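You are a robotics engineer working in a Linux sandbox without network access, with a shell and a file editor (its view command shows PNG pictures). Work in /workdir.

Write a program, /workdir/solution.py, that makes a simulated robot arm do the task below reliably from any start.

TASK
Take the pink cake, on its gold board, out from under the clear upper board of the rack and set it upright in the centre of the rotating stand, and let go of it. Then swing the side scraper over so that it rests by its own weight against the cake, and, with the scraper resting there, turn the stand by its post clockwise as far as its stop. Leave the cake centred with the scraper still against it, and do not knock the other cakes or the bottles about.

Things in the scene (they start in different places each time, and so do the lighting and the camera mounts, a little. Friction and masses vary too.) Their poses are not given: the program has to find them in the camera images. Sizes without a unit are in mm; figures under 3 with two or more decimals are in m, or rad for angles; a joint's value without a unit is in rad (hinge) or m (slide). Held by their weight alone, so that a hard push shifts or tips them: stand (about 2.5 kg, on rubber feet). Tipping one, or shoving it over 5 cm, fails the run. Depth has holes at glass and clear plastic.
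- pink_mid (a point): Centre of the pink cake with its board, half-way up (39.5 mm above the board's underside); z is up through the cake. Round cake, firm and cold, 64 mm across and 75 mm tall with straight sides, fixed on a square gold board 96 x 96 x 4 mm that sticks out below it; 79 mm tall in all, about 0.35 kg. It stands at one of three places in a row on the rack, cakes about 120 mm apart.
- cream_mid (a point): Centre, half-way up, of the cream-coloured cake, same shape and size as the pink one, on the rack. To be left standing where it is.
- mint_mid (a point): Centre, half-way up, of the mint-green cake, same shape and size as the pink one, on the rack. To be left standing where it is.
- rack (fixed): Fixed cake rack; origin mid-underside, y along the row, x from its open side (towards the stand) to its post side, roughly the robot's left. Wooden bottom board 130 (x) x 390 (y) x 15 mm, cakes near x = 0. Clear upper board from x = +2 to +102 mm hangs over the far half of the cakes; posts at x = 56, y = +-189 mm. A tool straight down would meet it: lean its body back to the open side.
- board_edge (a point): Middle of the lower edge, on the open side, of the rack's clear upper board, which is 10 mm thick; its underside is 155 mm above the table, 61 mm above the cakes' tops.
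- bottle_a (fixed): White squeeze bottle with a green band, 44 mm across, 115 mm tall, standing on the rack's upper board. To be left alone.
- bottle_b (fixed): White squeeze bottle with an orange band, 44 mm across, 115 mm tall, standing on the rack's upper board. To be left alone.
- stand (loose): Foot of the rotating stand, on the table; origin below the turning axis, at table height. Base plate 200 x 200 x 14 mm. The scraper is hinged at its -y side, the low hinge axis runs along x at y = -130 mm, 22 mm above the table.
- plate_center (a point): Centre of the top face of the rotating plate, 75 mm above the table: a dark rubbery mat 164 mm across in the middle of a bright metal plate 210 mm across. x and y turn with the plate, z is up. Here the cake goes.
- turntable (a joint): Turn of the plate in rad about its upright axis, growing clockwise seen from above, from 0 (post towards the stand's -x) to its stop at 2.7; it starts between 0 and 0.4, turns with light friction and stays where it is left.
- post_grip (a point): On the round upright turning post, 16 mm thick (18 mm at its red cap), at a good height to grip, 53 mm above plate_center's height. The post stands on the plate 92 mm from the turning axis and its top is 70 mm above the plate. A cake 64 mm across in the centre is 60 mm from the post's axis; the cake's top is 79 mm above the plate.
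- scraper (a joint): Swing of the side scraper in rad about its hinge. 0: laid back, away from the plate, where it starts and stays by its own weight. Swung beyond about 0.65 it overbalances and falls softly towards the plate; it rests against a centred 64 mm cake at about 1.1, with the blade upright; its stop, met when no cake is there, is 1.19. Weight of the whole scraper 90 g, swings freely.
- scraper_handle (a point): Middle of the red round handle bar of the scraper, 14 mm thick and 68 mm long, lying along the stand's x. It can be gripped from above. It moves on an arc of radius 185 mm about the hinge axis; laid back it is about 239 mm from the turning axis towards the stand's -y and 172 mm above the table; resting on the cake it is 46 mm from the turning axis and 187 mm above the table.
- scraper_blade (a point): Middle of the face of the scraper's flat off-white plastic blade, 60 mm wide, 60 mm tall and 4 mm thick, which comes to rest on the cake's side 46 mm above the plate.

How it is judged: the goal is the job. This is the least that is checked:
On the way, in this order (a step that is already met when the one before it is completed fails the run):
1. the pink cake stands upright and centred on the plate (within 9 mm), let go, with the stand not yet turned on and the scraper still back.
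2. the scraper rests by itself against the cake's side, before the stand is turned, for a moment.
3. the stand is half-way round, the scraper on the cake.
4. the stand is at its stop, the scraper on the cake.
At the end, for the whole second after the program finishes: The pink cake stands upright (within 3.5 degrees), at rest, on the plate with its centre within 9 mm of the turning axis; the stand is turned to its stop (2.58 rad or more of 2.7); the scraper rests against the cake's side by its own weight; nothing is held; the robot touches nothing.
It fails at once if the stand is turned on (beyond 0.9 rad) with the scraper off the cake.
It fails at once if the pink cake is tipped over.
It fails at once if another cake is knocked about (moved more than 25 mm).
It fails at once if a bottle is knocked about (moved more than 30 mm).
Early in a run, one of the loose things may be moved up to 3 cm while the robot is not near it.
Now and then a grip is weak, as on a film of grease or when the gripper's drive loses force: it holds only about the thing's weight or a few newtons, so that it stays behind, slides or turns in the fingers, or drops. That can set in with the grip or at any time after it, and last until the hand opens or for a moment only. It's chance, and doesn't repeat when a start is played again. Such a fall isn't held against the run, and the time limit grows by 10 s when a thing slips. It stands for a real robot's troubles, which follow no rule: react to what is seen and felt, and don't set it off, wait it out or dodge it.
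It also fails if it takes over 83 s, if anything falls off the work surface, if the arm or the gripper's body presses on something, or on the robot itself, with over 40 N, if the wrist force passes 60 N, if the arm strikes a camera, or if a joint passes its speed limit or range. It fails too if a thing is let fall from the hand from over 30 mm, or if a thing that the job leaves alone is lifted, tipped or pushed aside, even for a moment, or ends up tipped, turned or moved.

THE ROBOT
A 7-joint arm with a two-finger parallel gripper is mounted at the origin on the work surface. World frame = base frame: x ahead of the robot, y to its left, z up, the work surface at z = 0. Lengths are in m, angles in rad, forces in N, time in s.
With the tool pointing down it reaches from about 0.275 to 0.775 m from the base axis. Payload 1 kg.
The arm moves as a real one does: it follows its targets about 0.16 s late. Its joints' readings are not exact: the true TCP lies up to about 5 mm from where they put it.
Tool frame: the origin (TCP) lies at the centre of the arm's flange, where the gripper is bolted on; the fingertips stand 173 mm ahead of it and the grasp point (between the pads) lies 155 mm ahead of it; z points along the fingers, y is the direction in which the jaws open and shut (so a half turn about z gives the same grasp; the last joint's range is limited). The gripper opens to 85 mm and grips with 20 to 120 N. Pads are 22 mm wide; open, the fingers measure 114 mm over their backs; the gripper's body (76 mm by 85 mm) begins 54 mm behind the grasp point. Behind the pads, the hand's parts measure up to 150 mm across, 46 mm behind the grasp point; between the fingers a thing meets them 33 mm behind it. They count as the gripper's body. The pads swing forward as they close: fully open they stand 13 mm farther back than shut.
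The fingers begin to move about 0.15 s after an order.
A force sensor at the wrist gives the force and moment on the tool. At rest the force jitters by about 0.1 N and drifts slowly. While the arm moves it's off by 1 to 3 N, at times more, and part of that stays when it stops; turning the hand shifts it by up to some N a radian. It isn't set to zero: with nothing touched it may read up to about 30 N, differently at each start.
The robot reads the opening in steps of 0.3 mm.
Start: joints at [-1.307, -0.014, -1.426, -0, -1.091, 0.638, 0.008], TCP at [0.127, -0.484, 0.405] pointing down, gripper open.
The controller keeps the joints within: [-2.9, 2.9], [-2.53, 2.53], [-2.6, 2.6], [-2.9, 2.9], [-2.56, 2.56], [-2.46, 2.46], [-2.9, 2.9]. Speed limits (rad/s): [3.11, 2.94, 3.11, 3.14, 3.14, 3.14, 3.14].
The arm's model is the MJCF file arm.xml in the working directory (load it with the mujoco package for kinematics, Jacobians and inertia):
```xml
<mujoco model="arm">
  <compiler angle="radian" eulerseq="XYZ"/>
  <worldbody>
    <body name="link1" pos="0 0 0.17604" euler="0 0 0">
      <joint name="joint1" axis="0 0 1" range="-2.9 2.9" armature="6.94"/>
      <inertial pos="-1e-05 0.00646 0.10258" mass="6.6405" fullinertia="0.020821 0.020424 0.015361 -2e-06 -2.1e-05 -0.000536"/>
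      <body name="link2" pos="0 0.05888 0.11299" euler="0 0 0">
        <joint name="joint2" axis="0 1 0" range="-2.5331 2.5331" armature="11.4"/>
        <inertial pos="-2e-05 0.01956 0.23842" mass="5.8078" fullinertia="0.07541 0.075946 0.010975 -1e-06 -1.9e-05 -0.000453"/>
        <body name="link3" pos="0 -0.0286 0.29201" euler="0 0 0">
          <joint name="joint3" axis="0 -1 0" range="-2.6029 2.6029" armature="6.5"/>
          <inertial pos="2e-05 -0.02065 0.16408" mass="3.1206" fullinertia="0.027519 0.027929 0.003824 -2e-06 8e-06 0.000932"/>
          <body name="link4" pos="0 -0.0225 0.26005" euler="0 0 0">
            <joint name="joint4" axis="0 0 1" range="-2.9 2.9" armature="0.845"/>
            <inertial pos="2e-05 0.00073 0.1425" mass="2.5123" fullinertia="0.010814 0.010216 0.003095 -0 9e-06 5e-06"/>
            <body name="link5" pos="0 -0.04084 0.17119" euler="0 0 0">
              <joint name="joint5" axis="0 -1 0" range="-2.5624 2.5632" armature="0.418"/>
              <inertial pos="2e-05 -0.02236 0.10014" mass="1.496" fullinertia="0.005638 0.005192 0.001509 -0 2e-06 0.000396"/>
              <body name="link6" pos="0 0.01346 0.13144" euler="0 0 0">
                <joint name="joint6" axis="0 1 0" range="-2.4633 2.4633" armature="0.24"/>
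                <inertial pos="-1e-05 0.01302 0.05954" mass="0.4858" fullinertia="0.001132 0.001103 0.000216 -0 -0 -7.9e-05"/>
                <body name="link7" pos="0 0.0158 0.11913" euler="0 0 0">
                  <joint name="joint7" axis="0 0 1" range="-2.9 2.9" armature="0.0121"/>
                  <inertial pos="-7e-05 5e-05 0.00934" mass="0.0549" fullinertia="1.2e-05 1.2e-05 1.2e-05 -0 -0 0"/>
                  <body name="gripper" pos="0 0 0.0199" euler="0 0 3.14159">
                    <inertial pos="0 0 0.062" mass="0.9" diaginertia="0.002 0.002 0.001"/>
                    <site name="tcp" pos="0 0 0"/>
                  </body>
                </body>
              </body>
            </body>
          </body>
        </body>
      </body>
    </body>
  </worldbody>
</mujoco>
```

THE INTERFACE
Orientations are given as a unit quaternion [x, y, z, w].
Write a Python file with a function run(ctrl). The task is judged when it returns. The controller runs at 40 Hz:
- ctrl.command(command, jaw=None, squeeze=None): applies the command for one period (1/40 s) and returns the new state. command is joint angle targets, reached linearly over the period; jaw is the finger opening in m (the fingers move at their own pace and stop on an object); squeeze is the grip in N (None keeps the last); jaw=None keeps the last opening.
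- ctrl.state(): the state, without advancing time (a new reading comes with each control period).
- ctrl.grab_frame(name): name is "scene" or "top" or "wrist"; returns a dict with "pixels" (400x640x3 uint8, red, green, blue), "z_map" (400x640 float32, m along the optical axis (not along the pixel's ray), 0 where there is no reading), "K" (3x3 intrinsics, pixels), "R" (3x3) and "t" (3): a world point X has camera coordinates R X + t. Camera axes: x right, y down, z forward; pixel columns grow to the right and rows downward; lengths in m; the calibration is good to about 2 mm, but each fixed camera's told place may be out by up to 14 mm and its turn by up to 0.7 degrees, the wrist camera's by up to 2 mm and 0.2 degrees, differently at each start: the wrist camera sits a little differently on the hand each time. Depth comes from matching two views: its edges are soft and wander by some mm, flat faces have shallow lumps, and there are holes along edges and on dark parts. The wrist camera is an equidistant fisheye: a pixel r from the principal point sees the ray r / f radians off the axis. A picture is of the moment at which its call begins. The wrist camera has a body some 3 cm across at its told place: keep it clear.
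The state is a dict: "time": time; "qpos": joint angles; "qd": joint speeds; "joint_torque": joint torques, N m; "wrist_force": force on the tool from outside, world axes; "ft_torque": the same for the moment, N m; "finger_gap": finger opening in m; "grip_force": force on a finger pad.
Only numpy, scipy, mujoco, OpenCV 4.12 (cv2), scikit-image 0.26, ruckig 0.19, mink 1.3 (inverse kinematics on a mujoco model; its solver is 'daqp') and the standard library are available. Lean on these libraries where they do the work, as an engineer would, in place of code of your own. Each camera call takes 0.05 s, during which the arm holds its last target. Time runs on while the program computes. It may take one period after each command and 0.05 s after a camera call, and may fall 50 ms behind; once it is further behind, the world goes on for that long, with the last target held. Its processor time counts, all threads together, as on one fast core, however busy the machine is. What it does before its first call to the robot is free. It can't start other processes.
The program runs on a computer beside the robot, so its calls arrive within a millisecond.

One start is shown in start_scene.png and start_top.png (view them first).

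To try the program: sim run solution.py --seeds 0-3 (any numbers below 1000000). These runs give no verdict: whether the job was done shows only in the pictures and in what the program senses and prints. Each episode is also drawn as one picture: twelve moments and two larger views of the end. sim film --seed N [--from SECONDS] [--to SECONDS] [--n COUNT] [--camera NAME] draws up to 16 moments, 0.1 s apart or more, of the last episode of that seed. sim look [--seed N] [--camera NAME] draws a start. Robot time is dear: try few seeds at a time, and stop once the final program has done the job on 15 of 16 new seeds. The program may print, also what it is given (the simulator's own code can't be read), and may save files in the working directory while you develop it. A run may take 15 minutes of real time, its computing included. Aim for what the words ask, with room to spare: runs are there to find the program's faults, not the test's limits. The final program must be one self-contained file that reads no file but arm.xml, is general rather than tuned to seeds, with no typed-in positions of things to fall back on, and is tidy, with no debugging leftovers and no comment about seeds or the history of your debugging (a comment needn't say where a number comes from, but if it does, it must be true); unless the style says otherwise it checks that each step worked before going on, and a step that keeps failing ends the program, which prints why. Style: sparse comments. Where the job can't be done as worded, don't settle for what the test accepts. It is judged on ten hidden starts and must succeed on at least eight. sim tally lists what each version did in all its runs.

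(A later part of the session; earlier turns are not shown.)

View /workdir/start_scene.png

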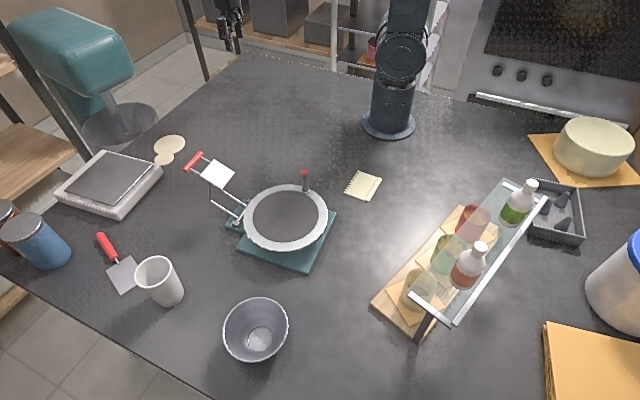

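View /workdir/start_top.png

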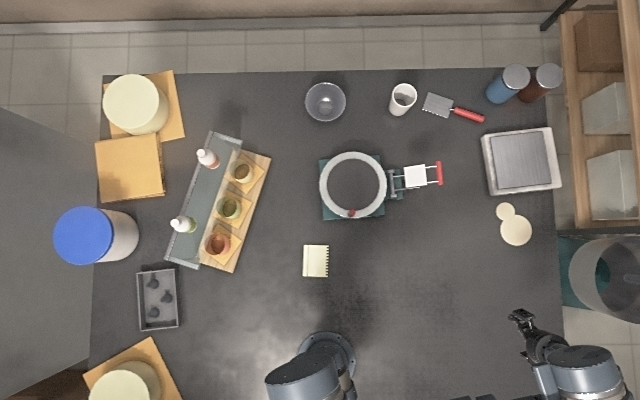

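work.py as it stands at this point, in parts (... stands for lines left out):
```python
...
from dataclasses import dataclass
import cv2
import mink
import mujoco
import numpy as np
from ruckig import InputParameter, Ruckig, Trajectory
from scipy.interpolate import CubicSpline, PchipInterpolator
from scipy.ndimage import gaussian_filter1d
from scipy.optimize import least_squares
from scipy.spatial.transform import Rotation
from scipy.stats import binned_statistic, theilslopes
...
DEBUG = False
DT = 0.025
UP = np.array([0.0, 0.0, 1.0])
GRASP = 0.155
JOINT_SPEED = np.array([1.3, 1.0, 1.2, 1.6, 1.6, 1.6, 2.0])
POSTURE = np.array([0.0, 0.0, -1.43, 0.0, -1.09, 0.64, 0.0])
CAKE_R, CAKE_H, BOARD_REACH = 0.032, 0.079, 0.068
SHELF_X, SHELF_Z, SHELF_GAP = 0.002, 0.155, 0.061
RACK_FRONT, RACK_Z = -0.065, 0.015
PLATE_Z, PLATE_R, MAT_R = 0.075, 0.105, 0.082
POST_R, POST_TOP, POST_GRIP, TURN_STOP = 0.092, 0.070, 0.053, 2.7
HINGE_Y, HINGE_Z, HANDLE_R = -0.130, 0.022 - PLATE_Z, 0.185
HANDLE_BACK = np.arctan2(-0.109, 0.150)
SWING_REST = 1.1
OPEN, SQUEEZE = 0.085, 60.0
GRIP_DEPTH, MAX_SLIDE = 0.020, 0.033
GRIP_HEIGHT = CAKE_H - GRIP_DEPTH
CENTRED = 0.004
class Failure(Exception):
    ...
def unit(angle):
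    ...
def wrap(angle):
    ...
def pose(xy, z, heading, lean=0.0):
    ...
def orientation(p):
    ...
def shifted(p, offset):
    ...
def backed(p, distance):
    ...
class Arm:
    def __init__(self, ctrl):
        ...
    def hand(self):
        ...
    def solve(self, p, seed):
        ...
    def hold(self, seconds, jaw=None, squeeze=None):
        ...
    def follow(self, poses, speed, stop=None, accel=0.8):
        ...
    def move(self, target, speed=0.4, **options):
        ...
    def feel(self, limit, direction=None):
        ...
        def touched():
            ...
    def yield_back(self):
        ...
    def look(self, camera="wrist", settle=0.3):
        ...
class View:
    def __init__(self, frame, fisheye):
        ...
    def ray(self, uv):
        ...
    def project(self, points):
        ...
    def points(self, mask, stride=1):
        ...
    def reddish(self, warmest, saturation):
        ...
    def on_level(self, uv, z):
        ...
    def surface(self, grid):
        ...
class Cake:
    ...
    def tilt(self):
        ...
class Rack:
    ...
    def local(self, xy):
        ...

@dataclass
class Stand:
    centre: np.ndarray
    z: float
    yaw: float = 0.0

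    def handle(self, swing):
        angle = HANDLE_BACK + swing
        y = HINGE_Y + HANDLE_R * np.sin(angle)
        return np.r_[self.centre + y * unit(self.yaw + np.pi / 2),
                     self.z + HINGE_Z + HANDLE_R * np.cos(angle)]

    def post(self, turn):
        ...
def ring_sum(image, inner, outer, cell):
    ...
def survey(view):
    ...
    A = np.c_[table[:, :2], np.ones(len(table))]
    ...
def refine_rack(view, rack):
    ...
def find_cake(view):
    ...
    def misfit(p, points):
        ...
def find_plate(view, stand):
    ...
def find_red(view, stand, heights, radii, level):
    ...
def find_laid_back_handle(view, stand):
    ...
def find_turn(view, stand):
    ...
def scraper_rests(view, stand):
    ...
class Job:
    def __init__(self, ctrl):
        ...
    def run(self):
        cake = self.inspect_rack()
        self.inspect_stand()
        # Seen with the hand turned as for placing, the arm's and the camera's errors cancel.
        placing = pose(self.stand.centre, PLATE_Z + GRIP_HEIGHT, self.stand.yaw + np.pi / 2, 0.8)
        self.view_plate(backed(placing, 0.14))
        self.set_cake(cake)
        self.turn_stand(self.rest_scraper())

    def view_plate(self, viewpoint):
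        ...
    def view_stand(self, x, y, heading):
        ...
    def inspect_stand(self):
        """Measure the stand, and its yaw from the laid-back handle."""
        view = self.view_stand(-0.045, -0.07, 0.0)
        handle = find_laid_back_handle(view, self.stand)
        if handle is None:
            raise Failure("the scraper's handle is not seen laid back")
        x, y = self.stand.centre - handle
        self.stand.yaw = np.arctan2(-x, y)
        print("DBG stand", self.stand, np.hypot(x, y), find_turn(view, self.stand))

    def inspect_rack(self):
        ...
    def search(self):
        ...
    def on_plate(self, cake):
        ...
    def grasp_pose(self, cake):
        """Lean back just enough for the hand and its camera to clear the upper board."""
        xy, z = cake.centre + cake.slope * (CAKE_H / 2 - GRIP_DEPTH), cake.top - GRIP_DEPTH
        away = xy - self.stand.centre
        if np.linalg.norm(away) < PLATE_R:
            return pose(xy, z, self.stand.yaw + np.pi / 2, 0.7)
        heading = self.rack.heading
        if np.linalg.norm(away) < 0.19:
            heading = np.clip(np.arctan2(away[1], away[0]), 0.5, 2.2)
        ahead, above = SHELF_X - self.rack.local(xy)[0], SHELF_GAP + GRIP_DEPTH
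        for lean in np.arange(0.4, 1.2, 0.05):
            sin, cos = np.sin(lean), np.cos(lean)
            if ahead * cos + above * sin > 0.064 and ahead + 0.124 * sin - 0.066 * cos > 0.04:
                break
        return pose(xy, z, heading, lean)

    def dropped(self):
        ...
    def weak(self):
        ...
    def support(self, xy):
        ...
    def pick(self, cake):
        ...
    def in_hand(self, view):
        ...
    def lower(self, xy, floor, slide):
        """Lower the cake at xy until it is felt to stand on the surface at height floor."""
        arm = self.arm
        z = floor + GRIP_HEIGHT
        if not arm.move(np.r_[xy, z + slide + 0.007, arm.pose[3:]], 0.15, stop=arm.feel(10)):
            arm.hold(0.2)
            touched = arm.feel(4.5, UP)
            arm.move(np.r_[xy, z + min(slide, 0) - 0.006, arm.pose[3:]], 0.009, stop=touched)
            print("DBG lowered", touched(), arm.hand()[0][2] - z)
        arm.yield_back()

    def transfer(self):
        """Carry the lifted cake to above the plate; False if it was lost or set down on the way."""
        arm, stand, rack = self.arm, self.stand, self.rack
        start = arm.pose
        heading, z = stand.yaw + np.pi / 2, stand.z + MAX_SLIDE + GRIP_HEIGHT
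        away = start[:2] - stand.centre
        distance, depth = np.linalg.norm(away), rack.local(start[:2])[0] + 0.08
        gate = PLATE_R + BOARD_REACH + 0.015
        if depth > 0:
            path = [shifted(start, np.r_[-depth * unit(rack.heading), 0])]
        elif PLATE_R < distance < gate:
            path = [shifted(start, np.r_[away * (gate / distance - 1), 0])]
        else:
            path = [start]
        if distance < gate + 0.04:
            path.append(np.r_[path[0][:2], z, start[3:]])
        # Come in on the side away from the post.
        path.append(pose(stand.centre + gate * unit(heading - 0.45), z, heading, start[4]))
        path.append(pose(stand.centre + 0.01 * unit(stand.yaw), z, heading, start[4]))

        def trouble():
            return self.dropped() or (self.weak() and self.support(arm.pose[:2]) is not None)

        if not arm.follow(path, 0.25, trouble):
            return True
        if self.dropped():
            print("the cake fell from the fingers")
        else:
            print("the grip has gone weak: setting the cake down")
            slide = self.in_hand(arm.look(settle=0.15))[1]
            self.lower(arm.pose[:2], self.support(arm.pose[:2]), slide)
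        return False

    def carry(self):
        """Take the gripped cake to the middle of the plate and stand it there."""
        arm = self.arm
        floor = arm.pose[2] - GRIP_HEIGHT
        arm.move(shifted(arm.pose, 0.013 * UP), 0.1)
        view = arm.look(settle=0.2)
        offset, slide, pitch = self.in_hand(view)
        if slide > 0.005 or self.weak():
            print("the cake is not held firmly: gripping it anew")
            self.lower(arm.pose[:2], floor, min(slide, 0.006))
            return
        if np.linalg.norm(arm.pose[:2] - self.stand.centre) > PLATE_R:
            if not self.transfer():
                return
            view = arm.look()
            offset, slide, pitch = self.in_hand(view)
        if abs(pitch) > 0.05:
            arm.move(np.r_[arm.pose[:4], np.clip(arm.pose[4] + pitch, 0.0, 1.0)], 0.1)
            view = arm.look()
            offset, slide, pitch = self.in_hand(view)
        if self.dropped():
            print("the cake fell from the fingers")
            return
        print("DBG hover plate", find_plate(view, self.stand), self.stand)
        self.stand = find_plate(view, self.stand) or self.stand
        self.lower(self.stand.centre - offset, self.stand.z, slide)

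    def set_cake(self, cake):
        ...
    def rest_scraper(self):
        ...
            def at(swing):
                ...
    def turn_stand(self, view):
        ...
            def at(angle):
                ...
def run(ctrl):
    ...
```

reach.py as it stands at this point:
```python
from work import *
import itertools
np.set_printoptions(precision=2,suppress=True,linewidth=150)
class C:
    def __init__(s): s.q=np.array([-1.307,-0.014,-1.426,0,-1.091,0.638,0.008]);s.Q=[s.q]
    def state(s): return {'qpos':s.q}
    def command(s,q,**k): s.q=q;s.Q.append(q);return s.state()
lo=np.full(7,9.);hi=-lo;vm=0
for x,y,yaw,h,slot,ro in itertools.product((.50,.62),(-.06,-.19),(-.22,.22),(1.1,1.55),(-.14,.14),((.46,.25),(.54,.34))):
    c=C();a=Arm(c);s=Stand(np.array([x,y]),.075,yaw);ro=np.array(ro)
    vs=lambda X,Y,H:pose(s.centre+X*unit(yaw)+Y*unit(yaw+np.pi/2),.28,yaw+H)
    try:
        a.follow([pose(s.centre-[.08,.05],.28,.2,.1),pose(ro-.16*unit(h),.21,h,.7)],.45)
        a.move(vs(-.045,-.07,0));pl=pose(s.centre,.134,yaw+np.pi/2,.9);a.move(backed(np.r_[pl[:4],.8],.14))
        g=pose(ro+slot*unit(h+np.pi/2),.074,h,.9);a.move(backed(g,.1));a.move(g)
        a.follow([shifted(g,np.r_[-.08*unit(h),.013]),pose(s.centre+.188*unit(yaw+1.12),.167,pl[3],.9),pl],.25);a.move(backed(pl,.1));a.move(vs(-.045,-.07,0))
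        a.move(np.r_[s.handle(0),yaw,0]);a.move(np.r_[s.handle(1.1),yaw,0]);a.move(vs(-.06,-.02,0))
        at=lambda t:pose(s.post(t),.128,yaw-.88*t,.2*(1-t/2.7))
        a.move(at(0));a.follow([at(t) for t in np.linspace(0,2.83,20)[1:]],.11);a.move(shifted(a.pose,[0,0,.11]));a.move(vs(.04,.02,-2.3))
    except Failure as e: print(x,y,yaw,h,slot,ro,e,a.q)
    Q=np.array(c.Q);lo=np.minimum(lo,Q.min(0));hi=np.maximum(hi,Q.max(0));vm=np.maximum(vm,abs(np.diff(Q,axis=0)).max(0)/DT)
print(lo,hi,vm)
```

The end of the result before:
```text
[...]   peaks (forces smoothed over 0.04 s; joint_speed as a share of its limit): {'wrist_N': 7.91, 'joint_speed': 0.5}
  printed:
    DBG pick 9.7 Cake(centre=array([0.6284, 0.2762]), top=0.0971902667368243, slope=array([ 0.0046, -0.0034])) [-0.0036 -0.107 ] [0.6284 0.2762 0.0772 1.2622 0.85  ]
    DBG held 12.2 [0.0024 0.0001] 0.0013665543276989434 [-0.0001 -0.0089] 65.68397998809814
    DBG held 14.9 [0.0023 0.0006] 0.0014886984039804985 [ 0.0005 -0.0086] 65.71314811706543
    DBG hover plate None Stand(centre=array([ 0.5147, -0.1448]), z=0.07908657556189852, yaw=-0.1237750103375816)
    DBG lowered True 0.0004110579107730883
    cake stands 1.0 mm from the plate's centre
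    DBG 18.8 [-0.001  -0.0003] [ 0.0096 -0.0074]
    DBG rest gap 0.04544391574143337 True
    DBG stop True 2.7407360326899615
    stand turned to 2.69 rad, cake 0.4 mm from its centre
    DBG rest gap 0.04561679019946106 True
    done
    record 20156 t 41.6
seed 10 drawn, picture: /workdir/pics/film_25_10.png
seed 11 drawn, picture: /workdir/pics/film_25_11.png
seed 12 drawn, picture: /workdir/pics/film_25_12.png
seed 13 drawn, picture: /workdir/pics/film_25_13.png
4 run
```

```bash
cd /workdir; python - <<'E'
s=open('work.py').read()
def rep(a,b):
    global s
    assert a in s,a
    s=s.replace(a,b)
rep('''    def handle(self, swing):''','''    @property
    def facing(self):
        """Heading of the hand on the plate: clear of the post, and within the arm's reach."""
        return np.pi / 2 + min(self.yaw, 0.0)

    def handle(self, swing):''')
rep("self.stand.yaw + np.pi / 2, 0.8)","self.stand.facing, 0.8)")
rep("self.stand.yaw + np.pi / 2, 0.7)","self.stand.facing, 0.7)")
rep("heading, z = stand.yaw + np.pi / 2,","heading, z = stand.facing,")
rep("gate * unit(heading - 0.45)","gate * unit(stand.yaw + 1.1)")
rep('''        view = self.view_stand(-0.045, -0.07, 0.0)
        handle = find_laid_back_handle(view, self.stand)
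''','''        view = self.view_stand(-0.045, -0.07, 0.0)
        handle = find_laid_back_handle(view, self.stand)
''')
rep('''        view = arm.look(settle=0.2)
        offset, slide, pitch = self.in_hand(view)
        if slide''','''        view = arm.look(settle=0.2)
        offset, slide, pitch = self.in_hand(view)
        if slide''')
rep('''            touched = arm.feel(4.5, UP)
            arm.move(np.r_[xy, z + min(slide, 0) - 0.006, arm.pose[3:]], 0.009, stop=touched)
''','''            arm.move(np.r_[xy, z + min(slide, 0) - 0.006, arm.pose[3:]], 0.009, stop=arm.feel(4.5, UP))
''')
rep('''            print("DBG lowered", touched(), arm.hand()[0][2] - z)\n''','')
open('work.py','w').write(s)
open('solution.py','w').write(''.join(l for l in s.splitlines(True) if 'DBG' not in l and not l.startswith('DEBUG')))
E
sed -i 's/pl=pose(s.centre,.134,yaw+np.pi\/2,.9)/pl=pose(s.centre,.134,s.facing,.9)/' reach.py; python reach.py; cat -n solution.py
```

```text
[-1.31 -0.76 -2.56 -0.13 -1.97 -0.9  -2.3 ] [ 0.3   1.02 -0.51  1.19 -0.34  1.68  2.64] [1.07 0.95 1.2  1.2  1.23 1.62 2.  ]
     1	"""Put the pink cake on the stand, rest the scraper against it and turn the stand to its stop."""
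     2	from dataclasses import dataclass
     3	
     4	import cv2
     5	import mink
     6	import mujoco
     7	import numpy as np
     8	from ruckig import InputParameter, Ruckig, Trajectory
     9	from scipy.interpolate import CubicSpline, PchipInterpolator
    10	from scipy.ndimage import gaussian_filter1d
    11	from scipy.optimize import least_squares
    12	from scipy.spatial.transform import Rotation
    13	from scipy.stats import binned_statistic, theilslopes
    14	
    15	cv2.setNumThreads(1)
    16	
    17	DT = 0.025
    18	UP = np.array([0.0, 0.0, 1.0])
    19	GRASP = 0.155
    20	JOINT_SPEED = np.array([1.3, 1.0, 1.2, 1.6, 1.6, 1.6, 2.0])
    21	POSTURE = np.array([0.0, 0.0, -1.43, 0.0, -1.09, 0.64, 0.0])
    22	
    23	CAKE_R, CAKE_H, BOARD_REACH = 0.032, 0.079, 0.068
    24	SHELF_X, SHELF_Z, SHELF_GAP = 0.002, 0.155, 0.061
    25	RACK_FRONT, RACK_Z = -0.065, 0.015
    26	PLATE_Z, PLATE_R, MAT_R = 0.075, 0.105, 0.082
    27	POST_R, POST_TOP, POST_GRIP, TURN_STOP = 0.092, 0.070, 0.053, 2.7
    28	HINGE_Y, HINGE_Z, HANDLE_R = -0.130, 0.022 - PLATE_Z, 0.185
    29	HANDLE_BACK = np.arctan2(-0.109, 0.150)
    30	SWING_REST = 1.1
    31	
    32	OPEN, SQUEEZE = 0.085, 60.0
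    33	GRIP_DEPTH, MAX_SLIDE = 0.020, 0.033
    34	GRIP_HEIGHT = CAKE_H - GRIP_DEPTH
    35	CENTRED = 0.004
    36	
    37	
    38	class Failure(Exception):
    39	    pass
    40	
    41	
    42	def unit(angle):
    43	    return np.array([np.cos(angle), np.sin(angle)])
    44	
    45	
    46	def wrap(angle):
    47	    return (angle + np.pi) % (2 * np.pi) - np.pi
    48	
    49	
    50	def pose(xy, z, heading, lean=0.0):
    51	    """Grasp point, heading of the camera's side of the hand, and lean of the fingers that way."""
    52	    return np.array([xy[0], xy[1], z, heading, lean])
    53	
    54	
    55	def orientation(p):
    56	    return Rotation.from_euler("ZYX", [p[3], -p[4], np.pi]).as_matrix()
    57	
    58	
    59	def shifted(p, offset):
    60	    return p + np.r_[offset, 0, 0]
    61	
    62	
    63	def backed(p, distance):
    64	    return shifted(p, -distance * orientation(p)[:, 2])
    65	
    66	
    67	class Arm:
    68	    def __init__(self, ctrl):
    69	        self.ctrl = ctrl
    70	        model = mujoco.MjModel.from_xml_path("arm.xml")
    71	        model.jnt_range *= 0.98
    72	        self.config = mink.Configuration(model)
    73	        self.reach = mink.FrameTask("tcp", "site", position_cost=1.0, orientation_cost=0.5)
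    74	        self.rest = mink.PostureTask(model, cost=2e-3 * np.array([0, 1, 1.5, 0.5, 1, 1, 0]), gain=0.5)
    75	        self.rest.set_target(POSTURE)
    76	        self.limits = [mink.ConfigurationLimit(model)]
    77	        self.state = ctrl.state()
    78	        self.q = np.array(self.state["qpos"])
    79	        point, R = self.hand()
    80	        self.pose = pose(point, point[2], np.arctan2(R[1, 0], R[0, 0]))
    81	
    82	    def hand(self):
    83	        """Measured grasp point and tool axes."""
    84	        self.config.update(np.array(self.state["qpos"]))
    85	        T = self.config.get_transform_frame_to_world("tcp", "site")
    86	        R = T.rotation().as_matrix()
    87	        return T.translation() + GRASP * R[:, 2], R
    88	
    89	    def solve(self, p, seed):
    90	        R = orientation(p)
    91	        self.reach.set_target(mink.SE3.from_rotation_and_translation(
    92	            mink.SO3.from_matrix(R), p[:3] - GRASP * R[:, 2]))
    93	        self.config.update(seed)
    94	        for _ in range(30):
    95	            step = mink.solve_ik(self.config, [self.reach, self.rest], 1.0, "daqp",
    96	                                 damping=1e-6, limits=self.limits)
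    97	            size = np.abs(step).max()
    98	            self.config.integrate_inplace(step, min(1.0, 0.3 / (size + 1e-9)))
    99	            if size < 1e-3:
   100	                break
   101	        if np.linalg.norm(self.reach.compute_error(self.config)) > 2e-3:
   102	            raise Failure(f"the arm cannot reach {np.round(p, 3)}")
   103	        return self.config.q
   104	
   105	    def hold(self, seconds, jaw=None, squeeze=None):
   106	        for _ in range(max(1, round(seconds / DT))):
   107	            self.state = self.ctrl.command(self.q, jaw=jaw, squeeze=squeeze)
   108	
   109	    def follow(self, poses, speed, stop=None, accel=0.8):
   110	        """Move smoothly through poses; returns True if stop() cut the move short."""
   111	        poses = np.vstack([self.pose, poses])
   112	        steps = np.linalg.norm(np.diff(poses, axis=0) * [1, 1, 1, 0.15, 0.2], axis=1)
   113	        poses = poses[np.r_[True, steps > 1e-5]]
   114	        if len(poses) < 2:
   115	            return False
   116	        knots = np.r_[0, np.cumsum(steps[steps > 1e-5])]
   117	        length = knots[-1]
   118	        path = PchipInterpolator(knots, poses)
   119	        samples = np.linspace(0, length, 3 + int(length / 0.02))
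   120	        joints = [self.q]
   121	        for s in samples[1:]:
   122	            joints.append(self.solve(path(s), joints[-1]))
   123	        joints = CubicSpline(samples, joints)
   124	        rates = np.abs(joints(np.linspace(0, length, 100), 1)).max(axis=0)
   125	        top = np.min(JOINT_SPEED / (rates + 1e-9))
   126	        limits = InputParameter(1)
   127	        limits.target_position = [length]
   128	        limits.max_velocity = [min(speed, top)]
   129	        limits.max_acceleration = [min(accel, 2.5 * top)]
   130	        limits.max_jerk = [6 * limits.max_acceleration[0]]
   131	        timing = Trajectory(1)
   132	        Ruckig(1).calculate(limits, timing)
   133	        for t in np.arange(DT, timing.duration + DT, DT):
   134	            s = timing.at_time(min(t, timing.duration))[0][0]
   135	            self.q, self.pose = joints(s), path(s)
   136	            self.hold(DT)
   137	            if stop and stop():
   138	                return True
   139	        return False
   140	
   141	    def move(self, target, speed=0.4, **options):
   142	        return self.follow([target], speed, **options)
   143	
   144	    def feel(self, limit, direction=None):
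   145	        """A stop condition: the wrist force has changed by limit, optionally along direction."""
   146	        zero = np.array(self.state["wrist_force"])
   147	
   148	        def touched():
   149	            force = self.state["wrist_force"] - zero
   150	            return (np.linalg.norm(force) if direction is None else force @ direction) > limit
   151	        return touched
   152	
   153	    def yield_back(self):
   154	        """Withdraw the part of the motion that the lagging arm has not made yet."""
   155	        self.q = np.array(self.state["qpos"])
   156	        self.pose = np.r_[self.hand()[0], self.pose[3:]]
   157	        self.hold(0.2)
   158	
   159	    def look(self, camera="wrist", settle=0.3):
   160	        self.hold(settle)
   161	        return View(self.ctrl.grab_frame(camera), camera == "wrist")
   162	
   163	
   164	class View:
   165	    def __init__(self, frame, fisheye):
   166	        self.rgb, self.depth = frame["pixels"], frame["z_map"]
   167	        self.K, self.R, self.t = (np.array(frame[k], float) for k in "KRt")
   168	        self.fisheye = fisheye
   169	        self.origin = -self.R.T @ self.t
   170	        self.focal, self.centre = np.diag(self.K)[:2], self.K[:2, 2]
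   171	        self.hsv = cv2.cvtColor(self.rgb, cv2.COLOR_RGB2HSV)
   172	
   173	    def ray(self, uv):
   174	        """World directions of pixels, scaled to unit depth."""
   175	        xy = (uv - self.centre) / self.focal
   176	        if self.fisheye:
   177	            r = np.maximum(np.linalg.norm(xy, axis=-1, keepdims=True), 1e-9)
   178	            xy = xy * np.tan(r) / r
   179	        return np.concatenate([xy, np.ones_like(xy[..., :1])], axis=-1) @ self.R
   180	
   181	    def project(self, points):
   182	        c = points @ self.R.T + self.t
   183	        if self.fisheye:
   184	            r = np.maximum(np.linalg.norm(c[..., :2], axis=-1, keepdims=True), 1e-9)
   185	            return c[..., :2] / r * np.arctan2(r, c[..., 2:]) * self.focal + self.centre
   186	        return c[..., :2] / c[..., 2:] * self.focal + self.centre
   187	
   188	    def points(self, mask, stride=1):
   189	        v, u = stride * np.array(np.nonzero((mask & (self.depth > 0))[::stride, ::stride]))
   190	        return self.origin + self.ray(np.c_[u, v]) * self.depth[v, u, None]
   191	
   192	    def reddish(self, warmest, saturation):
   193	        hue = self.hsv[..., 0]
   194	        return ((hue > 160) | (hue < warmest)) & (self.hsv[..., 1] > saturation) & (self.hsv[..., 2] > 35)
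   195	
   196	    def on_level(self, uv, z):
   197	        ray = self.ray(uv)
   198	        return self.origin[:2] + ray[..., :2] * (z - self.origin[2]) / ray[..., 2:]
   199	
   200	    def surface(self, grid):
   201	        """Brightness at a grid of world points, and how far behind them the depth reading lies."""
   202	        uv = self.project(grid).astype(np.float32)
   203	        grey = cv2.remap(cv2.cvtColor(self.rgb, cv2.COLOR_RGB2GRAY), uv, None, cv2.INTER_LINEAR)
   204	        depth = cv2.remap(self.depth, uv, None, cv2.INTER_NEAREST)
   205	        return grey, np.where(depth > 0, depth - (grid @ self.R[2] + self.t[2]), -np.inf)
   206	
   207	
   208	@dataclass
   209	class Cake:
   210	    centre: np.ndarray
   211	    top: float
   212	    slope: np.ndarray
   213	
   214	    @property
   215	    def tilt(self):
   216	        return np.arctan(np.linalg.norm(self.slope))
   217	
   218	
   219	@dataclass
   220	class Rack:
   221	    origin: np.ndarray
   222	    heading: float
   223	
   224	    def local(self, xy):
   225	        return (xy - self.origin) @ np.c_[unit(self.heading), unit(self.heading + np.pi / 2)]
   226	
   227	
   228	@dataclass
   229	class Stand:
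   230	    centre: np.ndarray
   231	    z: float
   232	    yaw: float = 0.0
   233	
   234	    @property
   235	    def facing(self):
   236	        """Heading of the hand on the plate: clear of the post, and within the arm's reach."""
   237	        return np.pi / 2 + min(self.yaw, 0.0)
   238	
   239	    def handle(self, swing):
   240	        angle = HANDLE_BACK + swing
   241	        y = HINGE_Y + HANDLE_R * np.sin(angle)
   242	        return np.r_[self.centre + y * unit(self.yaw + np.pi / 2),
   243	                     self.z + HINGE_Z + HANDLE_R * np.cos(angle)]
   244	
   245	    def post(self, turn):
   246	        return self.centre - POST_R * unit(self.yaw - turn)
   247	
   248	
   249	def ring_sum(image, inner, outer, cell):
   250	    """Sum of image over a ring around each cell, as a share of the ring's area."""
   251	    n = int(outer / cell) + 1
   252	    radius = np.hypot(*np.mgrid[-n:n + 1, -n:n + 1]) * cell
   253	    ring = ((radius >= inner) & (radius < outer)).astype(np.float32)
   254	    return cv2.filter2D(image.astype(np.float32), -1, ring / ring.sum(), borderType=cv2.BORDER_CONSTANT)
   255	
   256	
   257	def survey(view):
   258	    """Rough stand and rack from the top camera."""
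   259	    cloud = view.points(view.depth > 0, 4)
   260	    table = cloud[(np.abs(cloud[:, 2]) < 0.04) & (np.hypot(cloud[:, 0], cloud[:, 1]) < 0.7)]
   261	    A = np.c_[table[:, :2], np.ones(len(table))]
   262	    keep = np.ones(len(table), bool)
   263	    for band in (0.012, 0.006, 0.004):
   264	        plane = np.linalg.lstsq(A[keep], table[keep, 2], rcond=None)[0]
   265	        keep = np.abs(A @ plane - table[:, 2]) < band
   266	
   267	    cell = 0.005
   268	    xy = np.moveaxis(np.mgrid[-0.9:0.9:cell, -0.9:0.9:cell], 0, -1)
   269	    grey, behind = view.surface(np.dstack([xy, xy @ plane[:2] + plane[2] + PLATE_Z]))
   270	    flat = np.abs(behind) < 0.012
   271	    score = ring_sum(flat, 0, PLATE_R, cell) - ring_sum(flat, PLATE_R + 0.005, PLATE_R + 0.03, cell)
   272	    score *= ring_sum(grey, MAT_R + 0.003, PLATE_R - 0.003, cell) > 1.1 * ring_sum(grey, 0, MAT_R, cell)
   273	    best = np.unravel_index(np.argmax(score), score.shape)
   274	    if score[best] < 0.7:
   275	        raise Failure("the top camera does not show the stand")
   276	    stand = Stand(xy[best], PLATE_Z)
   277	
   278	    # The clear board is a 100 x 390 mm hole in the depth image.
   279	    holes = cv2.morphologyEx((view.depth == 0).astype(np.uint8), cv2.MORPH_OPEN, np.ones((5, 5)))
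   280	    holes = cv2.morphologyEx(holes, cv2.MORPH_CLOSE, np.ones((7, 7)))
   281	    found = []
   282	    for contour in cv2.findContours(holes, cv2.RETR_EXTERNAL, cv2.CHAIN_APPROX_NONE)[0]:
   283	        outline = view.on_level(contour[:, 0], SHELF_Z + plane[2]).astype(np.float32)
   284	        corners = cv2.boxPoints(cv2.minAreaRect(outline)).astype(float)
   285	        across, along = sorted(np.diff(corners[:3], axis=0), key=np.linalg.norm)
   286	        misfit = np.hypot(np.linalg.norm(across) - 0.100, np.linalg.norm(along) - 0.390)
   287	        if misfit < 0.07:
   288	            found.append((misfit, corners.mean(axis=0), across))
   289	    if not found:
   290	        raise Failure("the top camera does not show the rack")
   291	    _, middle, across = min(found, key=lambda f: f[0])
   292	    across *= np.sign(across @ (middle - stand.centre))
   293	    heading = np.arctan2(across[1], across[0])
   294	    return stand, Rack(middle - (SHELF_X + 0.05) * unit(heading), heading)
   295	
   296	
   297	def refine_rack(view, rack):
   298	    """Correct the rack's pose from the front edge of its wooden board."""
   299	    cloud = view.points(view.hsv[..., 1] > 40, 2)
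   300	    x, y = rack.local(cloud[:, :2]).T
   301	    board = (np.abs(cloud[:, 2] - 0.016) < 0.008) & (np.abs(x - RACK_FRONT) < 0.045)
   302	    strips = [(s, x[board & (np.abs(y - s) < 0.015)]) for s in np.linspace(-0.15, 0.15, 11)]
   303	    edge = np.array([(s, np.percentile(xs, 2)) for s, xs in strips if len(xs) > 20])
   304	    if len(edge) < 5:
   305	        raise Failure("the wrist camera does not show the rack's board")
   306	    slope, front = theilslopes(edge[:, 1], edge[:, 0], method="joint")[:2]
   307	    return Rack(rack.origin + (front - RACK_FRONT) * unit(rack.heading), rack.heading - np.arctan(slope))
   308	
   309	
   310	def find_cake(view):
   311	    """Fit a cylinder to the pink cake's side; None if no standing cake is seen."""
   312	    pink = view.points(view.reddish(13, 60), 2)
   313	    pink = pink[(pink[:, 2] > 0.025) & (pink[:, 2] < 0.2) & (np.linalg.norm(pink - view.origin, axis=1) < 0.6)]
   314	    if len(pink) < 40:
   315	        return None
   316	    cell, span = 0.003, 0.6
   317	    corner = view.origin[:2] - span
   318	    voxels = np.unique(((pink - np.r_[corner, 0]) / cell).astype(int), axis=0)
< truncated lines 320-441 >
...and.centre, PLATE_Z + GRIP_HEIGHT, self.stand.facing, 0.8)
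   441	        self.view_plate(backed(placing, 0.14))
   442	        self.set_cake(cake)
   443	        self.turn_stand(self.rest_scraper())
   444	
   445	    def view_plate(self, viewpoint):
   446	        self.arm.move(viewpoint)
   447	        for _ in range(3):
   448	            view = self.arm.look()
   449	            if found := find_plate(view, self.stand):
   450	                self.stand = found
   451	                return view
   452	        raise Failure("the wrist camera does not show the plate")
   453	
   454	    def view_stand(self, x, y, heading):
   455	        """Look down on the stand from a place given in its own axes."""
   456	        stand = self.stand
   457	        xy = stand.centre + x * unit(stand.yaw) + y * unit(stand.yaw + np.pi / 2)
   458	        return self.view_plate(pose(xy, 0.28, stand.yaw + heading))
   459	
   460	    def inspect_stand(self):
   461	        """Measure the stand, and its yaw from the laid-back handle."""
   462	        view = self.view_stand(-0.045, -0.07, 0.0)
   463	        handle = find_laid_back_handle(view, self.stand)
   464	        if handle is None:
   465	            raise Failure("the scraper's handle is not seen laid back")
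   466	        x, y = self.stand.centre - handle
   467	        self.stand.yaw = np.arctan2(-x, y)
   468	
   469	    def inspect_rack(self):
   470	        rack = self.rack
   471	        self.arm.follow([pose(self.stand.centre - [0.08, 0.05], 0.28, 0.2, 0.1),
   472	                         pose(rack.origin - 0.16 * unit(rack.heading), 0.21, rack.heading, 0.7)], 0.45)
   473	        view = self.arm.look()
   474	        self.rack = refine_rack(view, rack)
   475	        return find_cake(view) or self.search()
   476	
   477	    def search(self):
   478	        """Find the cake from where the hand is, or else from above the rack's front and the stand."""
   479	        arm, heading = self.arm, self.rack.heading
   480	        cake = find_cake(arm.look())
   481	        for share in (0.5, 0.9, 1.2):
   482	            if cake:
   483	                break
   484	            arm.move(np.r_[arm.pose[:2], 0.28, arm.pose[3:]])
   485	            xy = self.rack.origin + share * (self.stand.centre - self.rack.origin)
   486	            arm.move(pose(xy, 0.28, heading, 0.4))
   487	            cake = find_cake(arm.look())
   488	        if not cake:
   489	            raise Failure("the pink cake is not seen standing anywhere")
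   490	        return cake
   491	
   492	    def on_plate(self, cake):
   493	        return (np.linalg.norm(cake.centre - self.stand.centre) < PLATE_R
   494	                and abs(cake.top - CAKE_H - self.stand.z) < 0.012)
   495	
   496	    def grasp_pose(self, cake):
   497	        """Lean back just enough for the hand and its camera to clear the upper board."""
   498	        xy, z = cake.centre + cake.slope * (CAKE_H / 2 - GRIP_DEPTH), cake.top - GRIP_DEPTH
   499	        away = xy - self.stand.centre
   500	        if np.linalg.norm(away) < PLATE_R:
   501	            return pose(xy, z, self.stand.facing, 0.7)
   502	        heading = self.rack.heading
   503	        if np.linalg.norm(away) < 0.19:
   504	            heading = np.clip(np.arctan2(away[1], away[0]), 0.5, 2.2)
   505	        ahead, above = SHELF_X - self.rack.local(xy)[0], SHELF_GAP + GRIP_DEPTH
   506	        for lean in np.arange(0.4, 1.2, 0.05):
   507	            sin, cos = np.sin(lean), np.cos(lean)
   508	            if ahead * cos + above * sin > 0.064 and ahead + 0.124 * sin - 0.066 * cos > 0.04:
   509	                break
   510	        return pose(xy, z, heading, lean)
   511	
   512	    def dropped(self):
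   513	        return self.arm.state["finger_gap"] < 2 * CAKE_R - 0.012
   514	
   515	    def weak(self):
   516	        return self.arm.state["grip_force"] < SQUEEZE / 2
   517	
   518	    def support(self, xy):
   519	        """Height of the level surface on which the cake could stand at xy; None over an edge."""
   520	        x, distance = self.rack.local(xy)[0], np.linalg.norm(xy - self.stand.centre)
   521	        if x > RACK_FRONT + 0.035:
   522	            return RACK_Z
   523	        if x < RACK_FRONT - BOARD_REACH and distance > 0.12 + BOARD_REACH:
   524	            return 0.0
   525	        return None
   526	
   527	    def pick(self, cake):
   528	        """Close the hand on the cake; False if that did not work."""
   529	        arm = self.arm
   530	        for _ in range(3):
   531	            if cake.tilt > 0.4:
   532	                raise Failure("the pink cake is not standing upright")
   533	            above = backed(self.grasp_pose(cake), 0.10)
   534	            if np.linalg.norm(above[:2] - arm.pose[:2]) > 0.08 and arm.pose[2] < 0.19:
   535	                arm.move(np.r_[arm.pose[:2], 0.22, arm.pose[3:]])
   536	            arm.move(above)
   537	            expected, cake = cake, self.search()
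   538	            grasp = self.grasp_pose(cake)
   539	            if np.linalg.norm(cake.centre - expected.centre) < 0.012:
   540	                break
   541	        if arm.follow([backed(grasp, 0.06), grasp], 0.12, arm.feel(12)):
   542	            arm.yield_back()
   543	            print("the hand met something on its way to the cake")
   544	            return False
   545	        arm.hold(0.15)
   546	        arm.hold(0.5, jaw=0.0, squeeze=SQUEEZE)
   547	        return abs(arm.state["finger_gap"] - 2 * CAKE_R) < 0.008
   548	
   549	    def in_hand(self, view):
   550	        """The cake's sideways offset, downward slide and pitch in the fingers; the worst slide if unseen."""
   551	        cake, point = find_cake(view), self.arm.hand()[0]
   552	        if cake is None or np.linalg.norm(cake.centre - point[:2]) > 0.03:
   553	            return np.zeros(2), MAX_SLIDE, 0.0
   554	        slide = min(point[2] + GRIP_DEPTH - cake.top, MAX_SLIDE)
   555	        return cake.centre - point[:2], slide, np.arctan(cake.slope @ unit(self.arm.pose[3]))
   556	
   557	    def lower(self, xy, floor, slide):
   558	        """Lower the cake at xy until it is felt to stand on the surface at height floor."""
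   559	        arm = self.arm
   560	        z = floor + GRIP_HEIGHT
   561	        if not arm.move(np.r_[xy, z + slide + 0.007, arm.pose[3:]], 0.15, stop=arm.feel(10)):
   562	            arm.hold(0.2)
   563	            arm.move(np.r_[xy, z + min(slide, 0) - 0.006, arm.pose[3:]], 0.009, stop=arm.feel(4.5, UP))
   564	        arm.yield_back()
   565	
   566	    def transfer(self):
   567	        """Carry the lifted cake to above the plate; False if it was lost or set down on the way."""
   568	        arm, stand, rack = self.arm, self.stand, self.rack
   569	        start = arm.pose
   570	        heading, z = stand.facing, stand.z + MAX_SLIDE + GRIP_HEIGHT
   571	        away = start[:2] - stand.centre
   572	        distance, depth = np.linalg.norm(away), rack.local(start[:2])[0] + 0.08
   573	        gate = PLATE_R + BOARD_REACH + 0.015
   574	        if depth > 0:
   575	            path = [shifted(start, np.r_[-depth * unit(rack.heading), 0])]
   576	        elif PLATE_R < distance < gate:
   577	            path = [shifted(start, np.r_[away * (gate / distance - 1), 0])]
   578	        else:
   579	            path = [start]
   580	        if distance < gate + 0.04:
   581	            path.append(np.r_[path[0][:2], z, start[3:]])
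   582	        # Come in on the side away from the post.
   583	        path.append(pose(stand.centre + gate * unit(stand.yaw + 1.1), z, heading, start[4]))
   584	        path.append(pose(stand.centre + 0.01 * unit(stand.yaw), z, heading, start[4]))
   585	
   586	        def trouble():
   587	            return self.dropped() or (self.weak() and self.support(arm.pose[:2]) is not None)
   588	
   589	        if not arm.follow(path, 0.25, trouble):
   590	            return True
   591	        if self.dropped():
   592	            print("the cake fell from the fingers")
   593	        else:
   594	            print("the grip has gone weak: setting the cake down")
   595	            slide = self.in_hand(arm.look(settle=0.15))[1]
   596	            self.lower(arm.pose[:2], self.support(arm.pose[:2]), slide)
   597	        return False
   598	
   599	    def carry(self):
   600	        """Take the gripped cake to the middle of the plate and stand it there."""
   601	        arm = self.arm
   602	        floor = arm.pose[2] - GRIP_HEIGHT
   603	        arm.move(shifted(arm.pose, 0.013 * UP), 0.1)
   604	        view = arm.look(settle=0.2)
   605	        offset, slide, pitch = self.in_hand(view)
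   606	        if slide > 0.005 or self.weak():
   607	            print("the cake is not held firmly: gripping it anew")
   608	            self.lower(arm.pose[:2], floor, min(slide, 0.006))
   609	            return
   610	        if np.linalg.norm(arm.pose[:2] - self.stand.centre) > PLATE_R:
   611	            if not self.transfer():
   612	                return
   613	            view = arm.look()
   614	            offset, slide, pitch = self.in_hand(view)
   615	        if abs(pitch) > 0.05:
   616	            arm.move(np.r_[arm.pose[:4], np.clip(arm.pose[4] + pitch, 0.0, 1.0)], 0.1)
   617	            view = arm.look()
   618	            offset, slide, pitch = self.in_hand(view)
   619	        if self.dropped():
   620	            print("the cake fell from the fingers")
   621	            return
   622	        self.stand = find_plate(view, self.stand) or self.stand
   623	        self.lower(self.stand.centre - offset, self.stand.z, slide)
   624	
   625	    def set_cake(self, cake):
   626	        arm = self.arm
   627	        for _ in range(5):
   628	            if self.pick(cake):
   629	                self.carry()
   630	            arm.hold(0.5, jaw=OPEN)
   631	            arm.move(backed(arm.pose, 0.10), 0.25)
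   632	            view = arm.look()
   633	            cake = find_cake(view) or self.search()
   634	            if self.on_plate(cake):
   635	                self.stand = find_plate(view, self.stand) or self.stand
   636	                error = np.linalg.norm(cake.centre - self.stand.centre)
   637	                print(f"cake stands {error * 1000:.1f} mm from the plate's centre")
   638	                if error < CENTRED and cake.tilt < 0.06:
   639	                    return
   640	        raise Failure("the cake could not be set in the centre of the plate")
   641	
   642	    def rest_scraper(self):
   643	        """Guide the handle over between loosely closed fingers, so that its hinge is not loaded."""
   644	        arm = self.arm
   645	        for _ in range(3):
   646	            self.inspect_stand()
   647	            stand, across = self.stand, unit(self.stand.yaw + np.pi / 2)
   648	
   649	            def at(swing):
   650	                return np.r_[stand.handle(swing) + [0, 0, 0.002], stand.yaw, 0.0]
   651	
   652	            arm.move(shifted(at(0), [0, 0, 0.07]))
   653	            handle = find_laid_back_handle(arm.look(), stand)
   654	            if handle is None:
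   655	                continue
   656	            offset = np.r_[across * ((handle - stand.handle(0)[:2]) @ across), 0]
   657	            arm.hold(0.5, jaw=0.030, squeeze=20.0)
   658	            if arm.move(shifted(at(0), offset), 0.1, stop=arm.feel(6)):
   659	                arm.yield_back()
   660	                print("the hand met something on its way to the handle")
   661	            else:
   662	                arm.hold(0.15)
   663	                arm.hold(0.35, jaw=0.019)
   664	                arc = [shifted(at(s), offset * (1 - s / SWING_REST)) for s in np.linspace(0, SWING_REST - 0.04, 12)]
   665	                if arm.follow(arc[1:], 0.10, arm.feel(10), accel=0.2):
   666	                    arm.yield_back()
   667	                arm.hold(0.25)
   668	                arm.hold(0.5, jaw=0.040)
   669	            arm.move(shifted(arm.pose, [0, 0, 0.06]), 0.2)
   670	            arm.hold(0, jaw=OPEN)
   671	            view = self.view_stand(-0.06, -0.02, 0.0)
   672	            if scraper_rests(view, self.stand):
   673	                return view
   674	        raise Failure("the scraper does not rest against the cake")
   675	
   676	    def turn_stand(self, view):
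   677	        """Lead the post round between loosely closed fingers until the stop is felt."""
   678	        arm = self.arm
   679	        turn = find_turn(view, self.stand)
   680	        for _ in range(3):
   681	            stand = self.stand
   682	
   683	            def at(angle):
   684	                # The hand turns a little less than the plate, to spare its last joint's range.
   685	                return pose(stand.post(angle), stand.z + POST_GRIP, stand.yaw - 0.88 * angle,
   686	                            0.2 * (1 - angle / TURN_STOP))
   687	
   688	            arm.hold(0, jaw=0.045, squeeze=20.0)
   689	            arm.move(shifted(at(turn), [0, 0, 0.08]))
   690	            arm.hold(0.2)
   691	            if arm.move(at(turn), 0.1, stop=arm.feel(6)):
   692	                arm.yield_back()
   693	                print("the hand met something on its way to the post")
   694	            else:
   695	                arm.hold(0.15)
   696	                arm.hold(0.4, jaw=0.023)
   697	                near = max(TURN_STOP - 0.06, turn)
   698	                blocked = arm.follow([at(a) for a in np.linspace(turn, near, 20)[1:]], 0.11, arm.feel(12), accel=0.15)
   699	                if not blocked:
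   700	                    arm.hold(0.3)
   701	                    stopped = arm.feel(3, np.r_[unit(stand.yaw - TURN_STOP - np.pi / 2), 0])
   702	                    arm.follow([at(a) for a in np.linspace(near, TURN_STOP + 0.13, 5)[1:]], 0.016, stopped)
   703	                arm.yield_back()
   704	                arm.hold(0.4, jaw=0.045)
   705	            arm.move(shifted(arm.pose, [0, 0, 0.11]), 0.2)
   706	            arm.hold(0, jaw=OPEN)
   707	            view = self.view_stand(0.04, 0.02, -2.3)
   708	            turn = find_turn(view, self.stand)
   709	            cake = find_cake(view) or self.search()
   710	            error = np.linalg.norm(cake.centre - self.stand.centre)
   711	            print(f"stand turned to {turn:.2f} rad, cake {error * 1000:.1f} mm from its centre")
   712	            if not scraper_rests(view, self.stand):
   713	                raise Failure("the scraper has come off the cake")
   714	            if error > 0.009:
   715	                raise Failure("the cake has left the centre of the plate")
   716	            if turn > TURN_STOP - 0.06:
   717	                return
   718	        raise Failure("the stand could not be turned to its stop")
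   719	
   720	
   721	def run(ctrl):
   722	    try:
   723	        Job(ctrl).run()
   724	        print("done")
   725	    except Failure as failure:
   726	        print("stopped:", failure)
```

```bash
cd /workdir; python - <<'E'
s=open('solution.py').read()
def rep(a,b):
    global s
    assert a in s,a
    s=s.replace(a,b)
rep('ring_sum','ring_mean')
rep("Sum of image over a ring around each cell, as a share of the ring's area.","Mean of image over a ring around each cell.")
rep('''            if ahead * cos + above * sin > 0.064 and ahead + 0.124 * sin - 0.066 * cos > 0.04:
''','''            body_room = ahead * cos + above * sin
            camera_room = ahead + CAMERA_BACK * sin - CAMERA_OUT * cos
            if body_room > 0.064 and camera_room > 0.04:
''')
rep("GRASP = 0.155\n","GRASP = 0.155\nCAMERA_BACK, CAMERA_OUT = 0.124, 0.066\n")
rep('''                arc = [shifted(at(s), offset * (1 - s / SWING_REST)) for s in np.linspace(0, SWING_REST - 0.04, 12)]
                if arm.follow(arc[1:], 0.10,''','''                swings = np.linspace(0, SWING_REST - 0.04, 12)[1:]
                arc = [shifted(at(s), offset * (1 - s / SWING_REST)) for s in swings]
                if arm.follow(arc, 0.10,''')
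rep('''                blocked = arm.follow([at(a) for a in np.linspace(turn, near, 20)[1:]], 0.11, arm.feel(12), accel=0.15)
                if not blocked:
''','''                arc = [at(a) for a in np.linspace(turn, near, 20)[1:]]
                if not arm.follow(arc, 0.11, arm.feel(12), accel=0.15):
''')
open('solution.py','w').write(s)
E
sed -n 318,445p solution.py; sim run solution.py --seeds 100-107
```

```text
    corner = view.origin[:2] - span
    voxels = np.unique(((pink - np.r_[corner, 0]) / cell).astype(int), axis=0)
    counts = np.zeros((int(2 * span / cell) + 1,) * 2)
    np.add.at(counts, (voxels[:, 0], voxels[:, 1]), 1)
    votes = ring_mean(counts, CAKE_R - 0.003, CAKE_R + 0.003, cell)
    centre = corner + cell * (np.array(np.unravel_index(np.argmax(votes), votes.shape)) + 0.5)
    side = pink[np.abs(np.linalg.norm(pink[:, :2] - centre, axis=1) - CAKE_R) < 0.008]
    if len(side) < 40:
        return None

    # From above only the rim looks pink, so the fit takes any colour but the hand's grey.
    high = np.percentile(side[:, 2], 93)
    coloured = view.points(view.hsv[..., 1] > 60, 2)
    radius = np.linalg.norm(coloured[:, :2] - centre, axis=1)
    near = (coloured[:, 2] > high - 0.055) & (coloured[:, 2] < high + 0.025) & (radius < 0.05)
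    side, cloud = coloured[near & (np.abs(radius - CAKE_R) < 0.008)], coloured[near]

    def misfit(p, points):
        axis = np.r_[p[2:], 1.0] / np.linalg.norm(np.r_[p[2:], 1.0])
        return np.linalg.norm(np.cross(points - np.r_[p[:2], high - CAKE_H / 2], axis), axis=1) - CAKE_R

    fit = np.r_[centre, 0, 0]
    for band in (0.004, 0.003):
        fit = least_squares(misfit, fit, args=(side[::1 + len(side) // 800],), loss="cauchy",
                            f_scale=0.001, x_scale=[1, 1, 30, 30], max_nfev=15).x
        side = cloud[np.abs(misfit(fit, cloud)) < band]
        if len(side) < 60:
            return None
    offset = side[:, :2] - fit[:2]
    bearing, height = np.arctan2(offset[:, 1], offset[:, 0]), side[:, 2] + offset @ fit[2:]
    rim = binned_statistic(bearing, height, "max", 24, (-np.pi, np.pi)).statistic
    top = np.nanmedian(rim) + 0.002
    covered = np.histogram2d(bearing, height, (24, 6), ((-np.pi, np.pi), (top - 0.06, top)))[0] > 0
    if covered.sum() < 50 or np.sum(np.abs(misfit(fit, pink)) < 0.003) < 0.25 * len(side):
        return None

    # The gold board, where it shows, gives the height better than the thin rim does.
    offset = coloured[:, :2] - (fit[:2] - fit[2:] * CAKE_H / 2)
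    height = coloured[:, 2] + offset @ fit[2:] + CAKE_H - 0.004
    board = height[(np.abs(np.linalg.norm(offset, axis=1) - 0.042) < 0.005) & (np.abs(height - top - 0.005) < 0.012)]
    if len(board) > 80:
        top = np.median(board)
    return Cake(fit[:2] + fit[2:] * (top - high), top, fit[2:])


def find_plate(view, stand):
    """The stand, re-measured from the edge between the dark mat and the bright plate."""
    cloud = view.points(view.hsv[..., 1] < 70, 3)
    near = (np.linalg.norm(cloud[:, :2] - stand.centre, axis=1) < PLATE_R) & (np.abs(cloud[:, 2] - PLATE_Z) < 0.012)
    if near.sum() < 100:
        return None
    z = np.median(cloud[near, 2])

    cell = 0.003
    xy = stand.centre + np.moveaxis(np.mgrid[-0.18:0.18:cell, -0.18:0.18:cell], 0, -1)
    grey, behind = view.surface(np.dstack([xy, np.full(xy.shape[:2], z)]))
    flat = np.abs(behind) < 0.005
    bright = grey > cv2.threshold(grey[flat], 0, 255, cv2.THRESH_OTSU)[0]
    score = (ring_mean(flat & bright, MAT_R, PLATE_R, cell) * (PLATE_R ** 2 - MAT_R ** 2)
             + ring_mean(flat & ~bright, 0, MAT_R, cell) * MAT_R ** 2
             + ring_mean(flat * 1.0 - (behind > 0.02), 0, PLATE_R, cell) * PLATE_R ** 2)
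    centre = xy[np.unravel_index(np.argmax(score), score.shape)]

    spokes = unit(np.linspace(0, 2 * np.pi, 180, endpoint=False)).T
    for reach in (0.012, 0.006):
        xy = centre + spokes[:, None] * (MAT_R + np.arange(-reach, reach, 0.0005)[:, None])
        grey, behind = view.surface(np.dstack([xy, np.full(xy.shape[:2], z)]))
        slope = gaussian_filter1d(np.log(grey + 10.0), 2, axis=1, order=1)
        seen = ((np.abs(behind) < 0.005).mean(axis=1) > 0.85) & (slope.max(axis=1) > 0.02)
        if seen.sum() < 35:
            return None
        edge = xy[seen, slope[seen].argmax(axis=1)]
        fit = least_squares(lambda c: np.linalg.norm(edge - c, axis=1) - MAT_R, centre,
                            loss="cauchy", f_scale=0.0007)
        centre = fit.x
    if np.median(np.abs(fit.fun)) > 0.0015:
        return None
    return Stand(centre, z, stand.yaw)


def find_red(view, stand, heights, radii, level):
    """Middle of the red part found within these ranges about the plate, taken to lie at level."""
    cloud = view.points(view.reddish(7, 90))
    height, radius = cloud[:, 2] - stand.z, np.linalg.norm(cloud[:, :2] - stand.centre, axis=1)
    part = cloud[(height > heights[0]) & (height < heights[1]) & (radius > radii[0]) & (radius < radii[1])]
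    if len(part) < 15:
        return None
    part = part[np.linalg.norm(part - np.median(part, axis=0), axis=1) < 0.05]
    xy = view.on_level(view.project(part), level).astype(np.float32)
    return np.array(cv2.minAreaRect(xy)[0]) if len(xy) else None


def find_laid_back_handle(view, stand):
    return find_red(view, stand, (0.075, 0.12), (0.20, 0.28), stand.handle(0)[2])


def find_turn(view, stand):
    cap = find_red(view, stand, (0.05, 0.085), (0.075, 0.11), stand.z + POST_TOP - 0.002)
    if cap is None:
        raise Failure("the turning post is not seen")
    x, y = stand.centre - cap
    return wrap(stand.yaw - np.arctan2(y, x) - TURN_STOP / 2) + TURN_STOP / 2


def scraper_rests(view, stand):
    """The handle lies where the blade's contact with the cake puts it."""
    cake = find_cake(view)
    handle = find_red(view, stand, (0.097, 0.13), (0.0, 0.09), stand.handle(SWING_REST)[2])
    if handle is None:
        return False
    gap = ((cake or stand).centre - handle) @ unit(stand.yaw + np.pi / 2)
    return abs(gap - 0.046) < 0.007


class Job:
    def __init__(self, ctrl):
        self.arm = Arm(ctrl)
        self.stand, self.rack = survey(self.arm.look("top", 0))

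    def run(self):
        cake = self.inspect_rack()
        self.inspect_stand()
        # Seen with the hand turned as for placing, the arm's and the camera's errors cancel.
        placing = pose(self.stand.centre, PLATE_Z + GRIP_HEIGHT, self.stand.facing, 0.8)
        self.view_plate(backed(placing, 0.14))
        self.set_cake(cake)
        self.turn_stand(self.rest_scraper())

seed 100: ran (43.7 s)
  peaks (forces smoothed over 0.04 s; joint_speed as a share of its limit): {'wrist_N': 6.81, 'joint_speed': 0.47}
  printed:
    cake stands 1.8 mm from the plate's centre
    stand turned to 2.71 rad, cake 1.5 mm from its centre
    done
seed 101: ran (43.23 s)
  peaks (forces smoothed over 0.04 s; joint_speed as a share of its limit): {'wrist_N': 6.91, 'joint_speed': 0.5}
  printed:
    cake stands 1.9 mm from the plate's centre
    stand turned to 2.70 rad, cake 1.6 mm from its centre
    done
seed 102: ran (43.38 s)
  peaks (forces smoothed over 0.04 s; joint_speed as a share of its limit): {'wrist_N': 5.84, 'joint_speed': 0.51}
  printed:
    cake stands 1.8 mm from the plate's centre
    stand turned to 2.69 rad, cake 2.9 mm from its centre
    done
seed 103: ran (43.03 s)
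  peaks (forces smoothed over 0.04 s; joint_speed as a share of its limit): {'wrist_N': 7.31, 'joint_speed': 0.49}
  printed:
    cake stands 1.7 mm from the plate's centre
    stand turned to 2.70 rad, cake 1.8 mm from its centre
    done
seed 104: ran (43.55 s)
  peaks (forces smoothed over 0.04 s; joint_speed as a share of its limit): {'wrist_N': 7.33, 'joint_speed': 0.47}
  printed:
    cake stands 1.4 mm from the plate's centre
    stand turned to 2.71 rad, cake 1.4 mm from its centre
    done
seed 105: ran (43.53 s)
  peaks (forces smoothed over 0.04 s; joint_speed as a share of its limit): {'wrist_N': 6.68, 'joint_speed': 0.49}
  printed:
    cake stands 1.6 mm from the plate's centre
    stand turned to 2.72 rad, cake 1.7 mm from its centre
    done
seed 106: ran (42.85 s)
  peaks (forces smoothed over 0.04 s; joint_speed as a share of its limit): {'wrist_N': 6.97, 'joint_speed': 0.46}
  printed:
    cake stands 2.4 mm from the plate's centre
    stand turned to 2.70 rad, cake 2.1 mm from its centre
    done
seed 107: ran (42.83 s)
  peaks (forces smoothed over 0.04 s; joint_speed as a share of its limit): {'wrist_N': 7.57, 'joint_speed': 0.48}
  printed:
    cake stands 1.4 mm from the plate's centre
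    stand turned to 2.70 rad, cake 1.0 mm from its centre
    done
seed 100 drawn, picture: /workdir/pics/film_33_100.png
seed 101 drawn, picture: /workdir/pics/film_33_101.png
seed 102 drawn, picture: /workdir/pics/film_33_102.png
seed 103 drawn, picture: /workdir/pics/film_33_103.png
seed 104 drawn, picture: /workdir/pics/film_33_104.png
seed 105 drawn, picture: /workdir/pics/film_33_105.png
seed 106 drawn, picture: /workdir/pics/film_33_106.png
seed 107 drawn, picture: /workdir/pics/film_33_107.png
8 run
```

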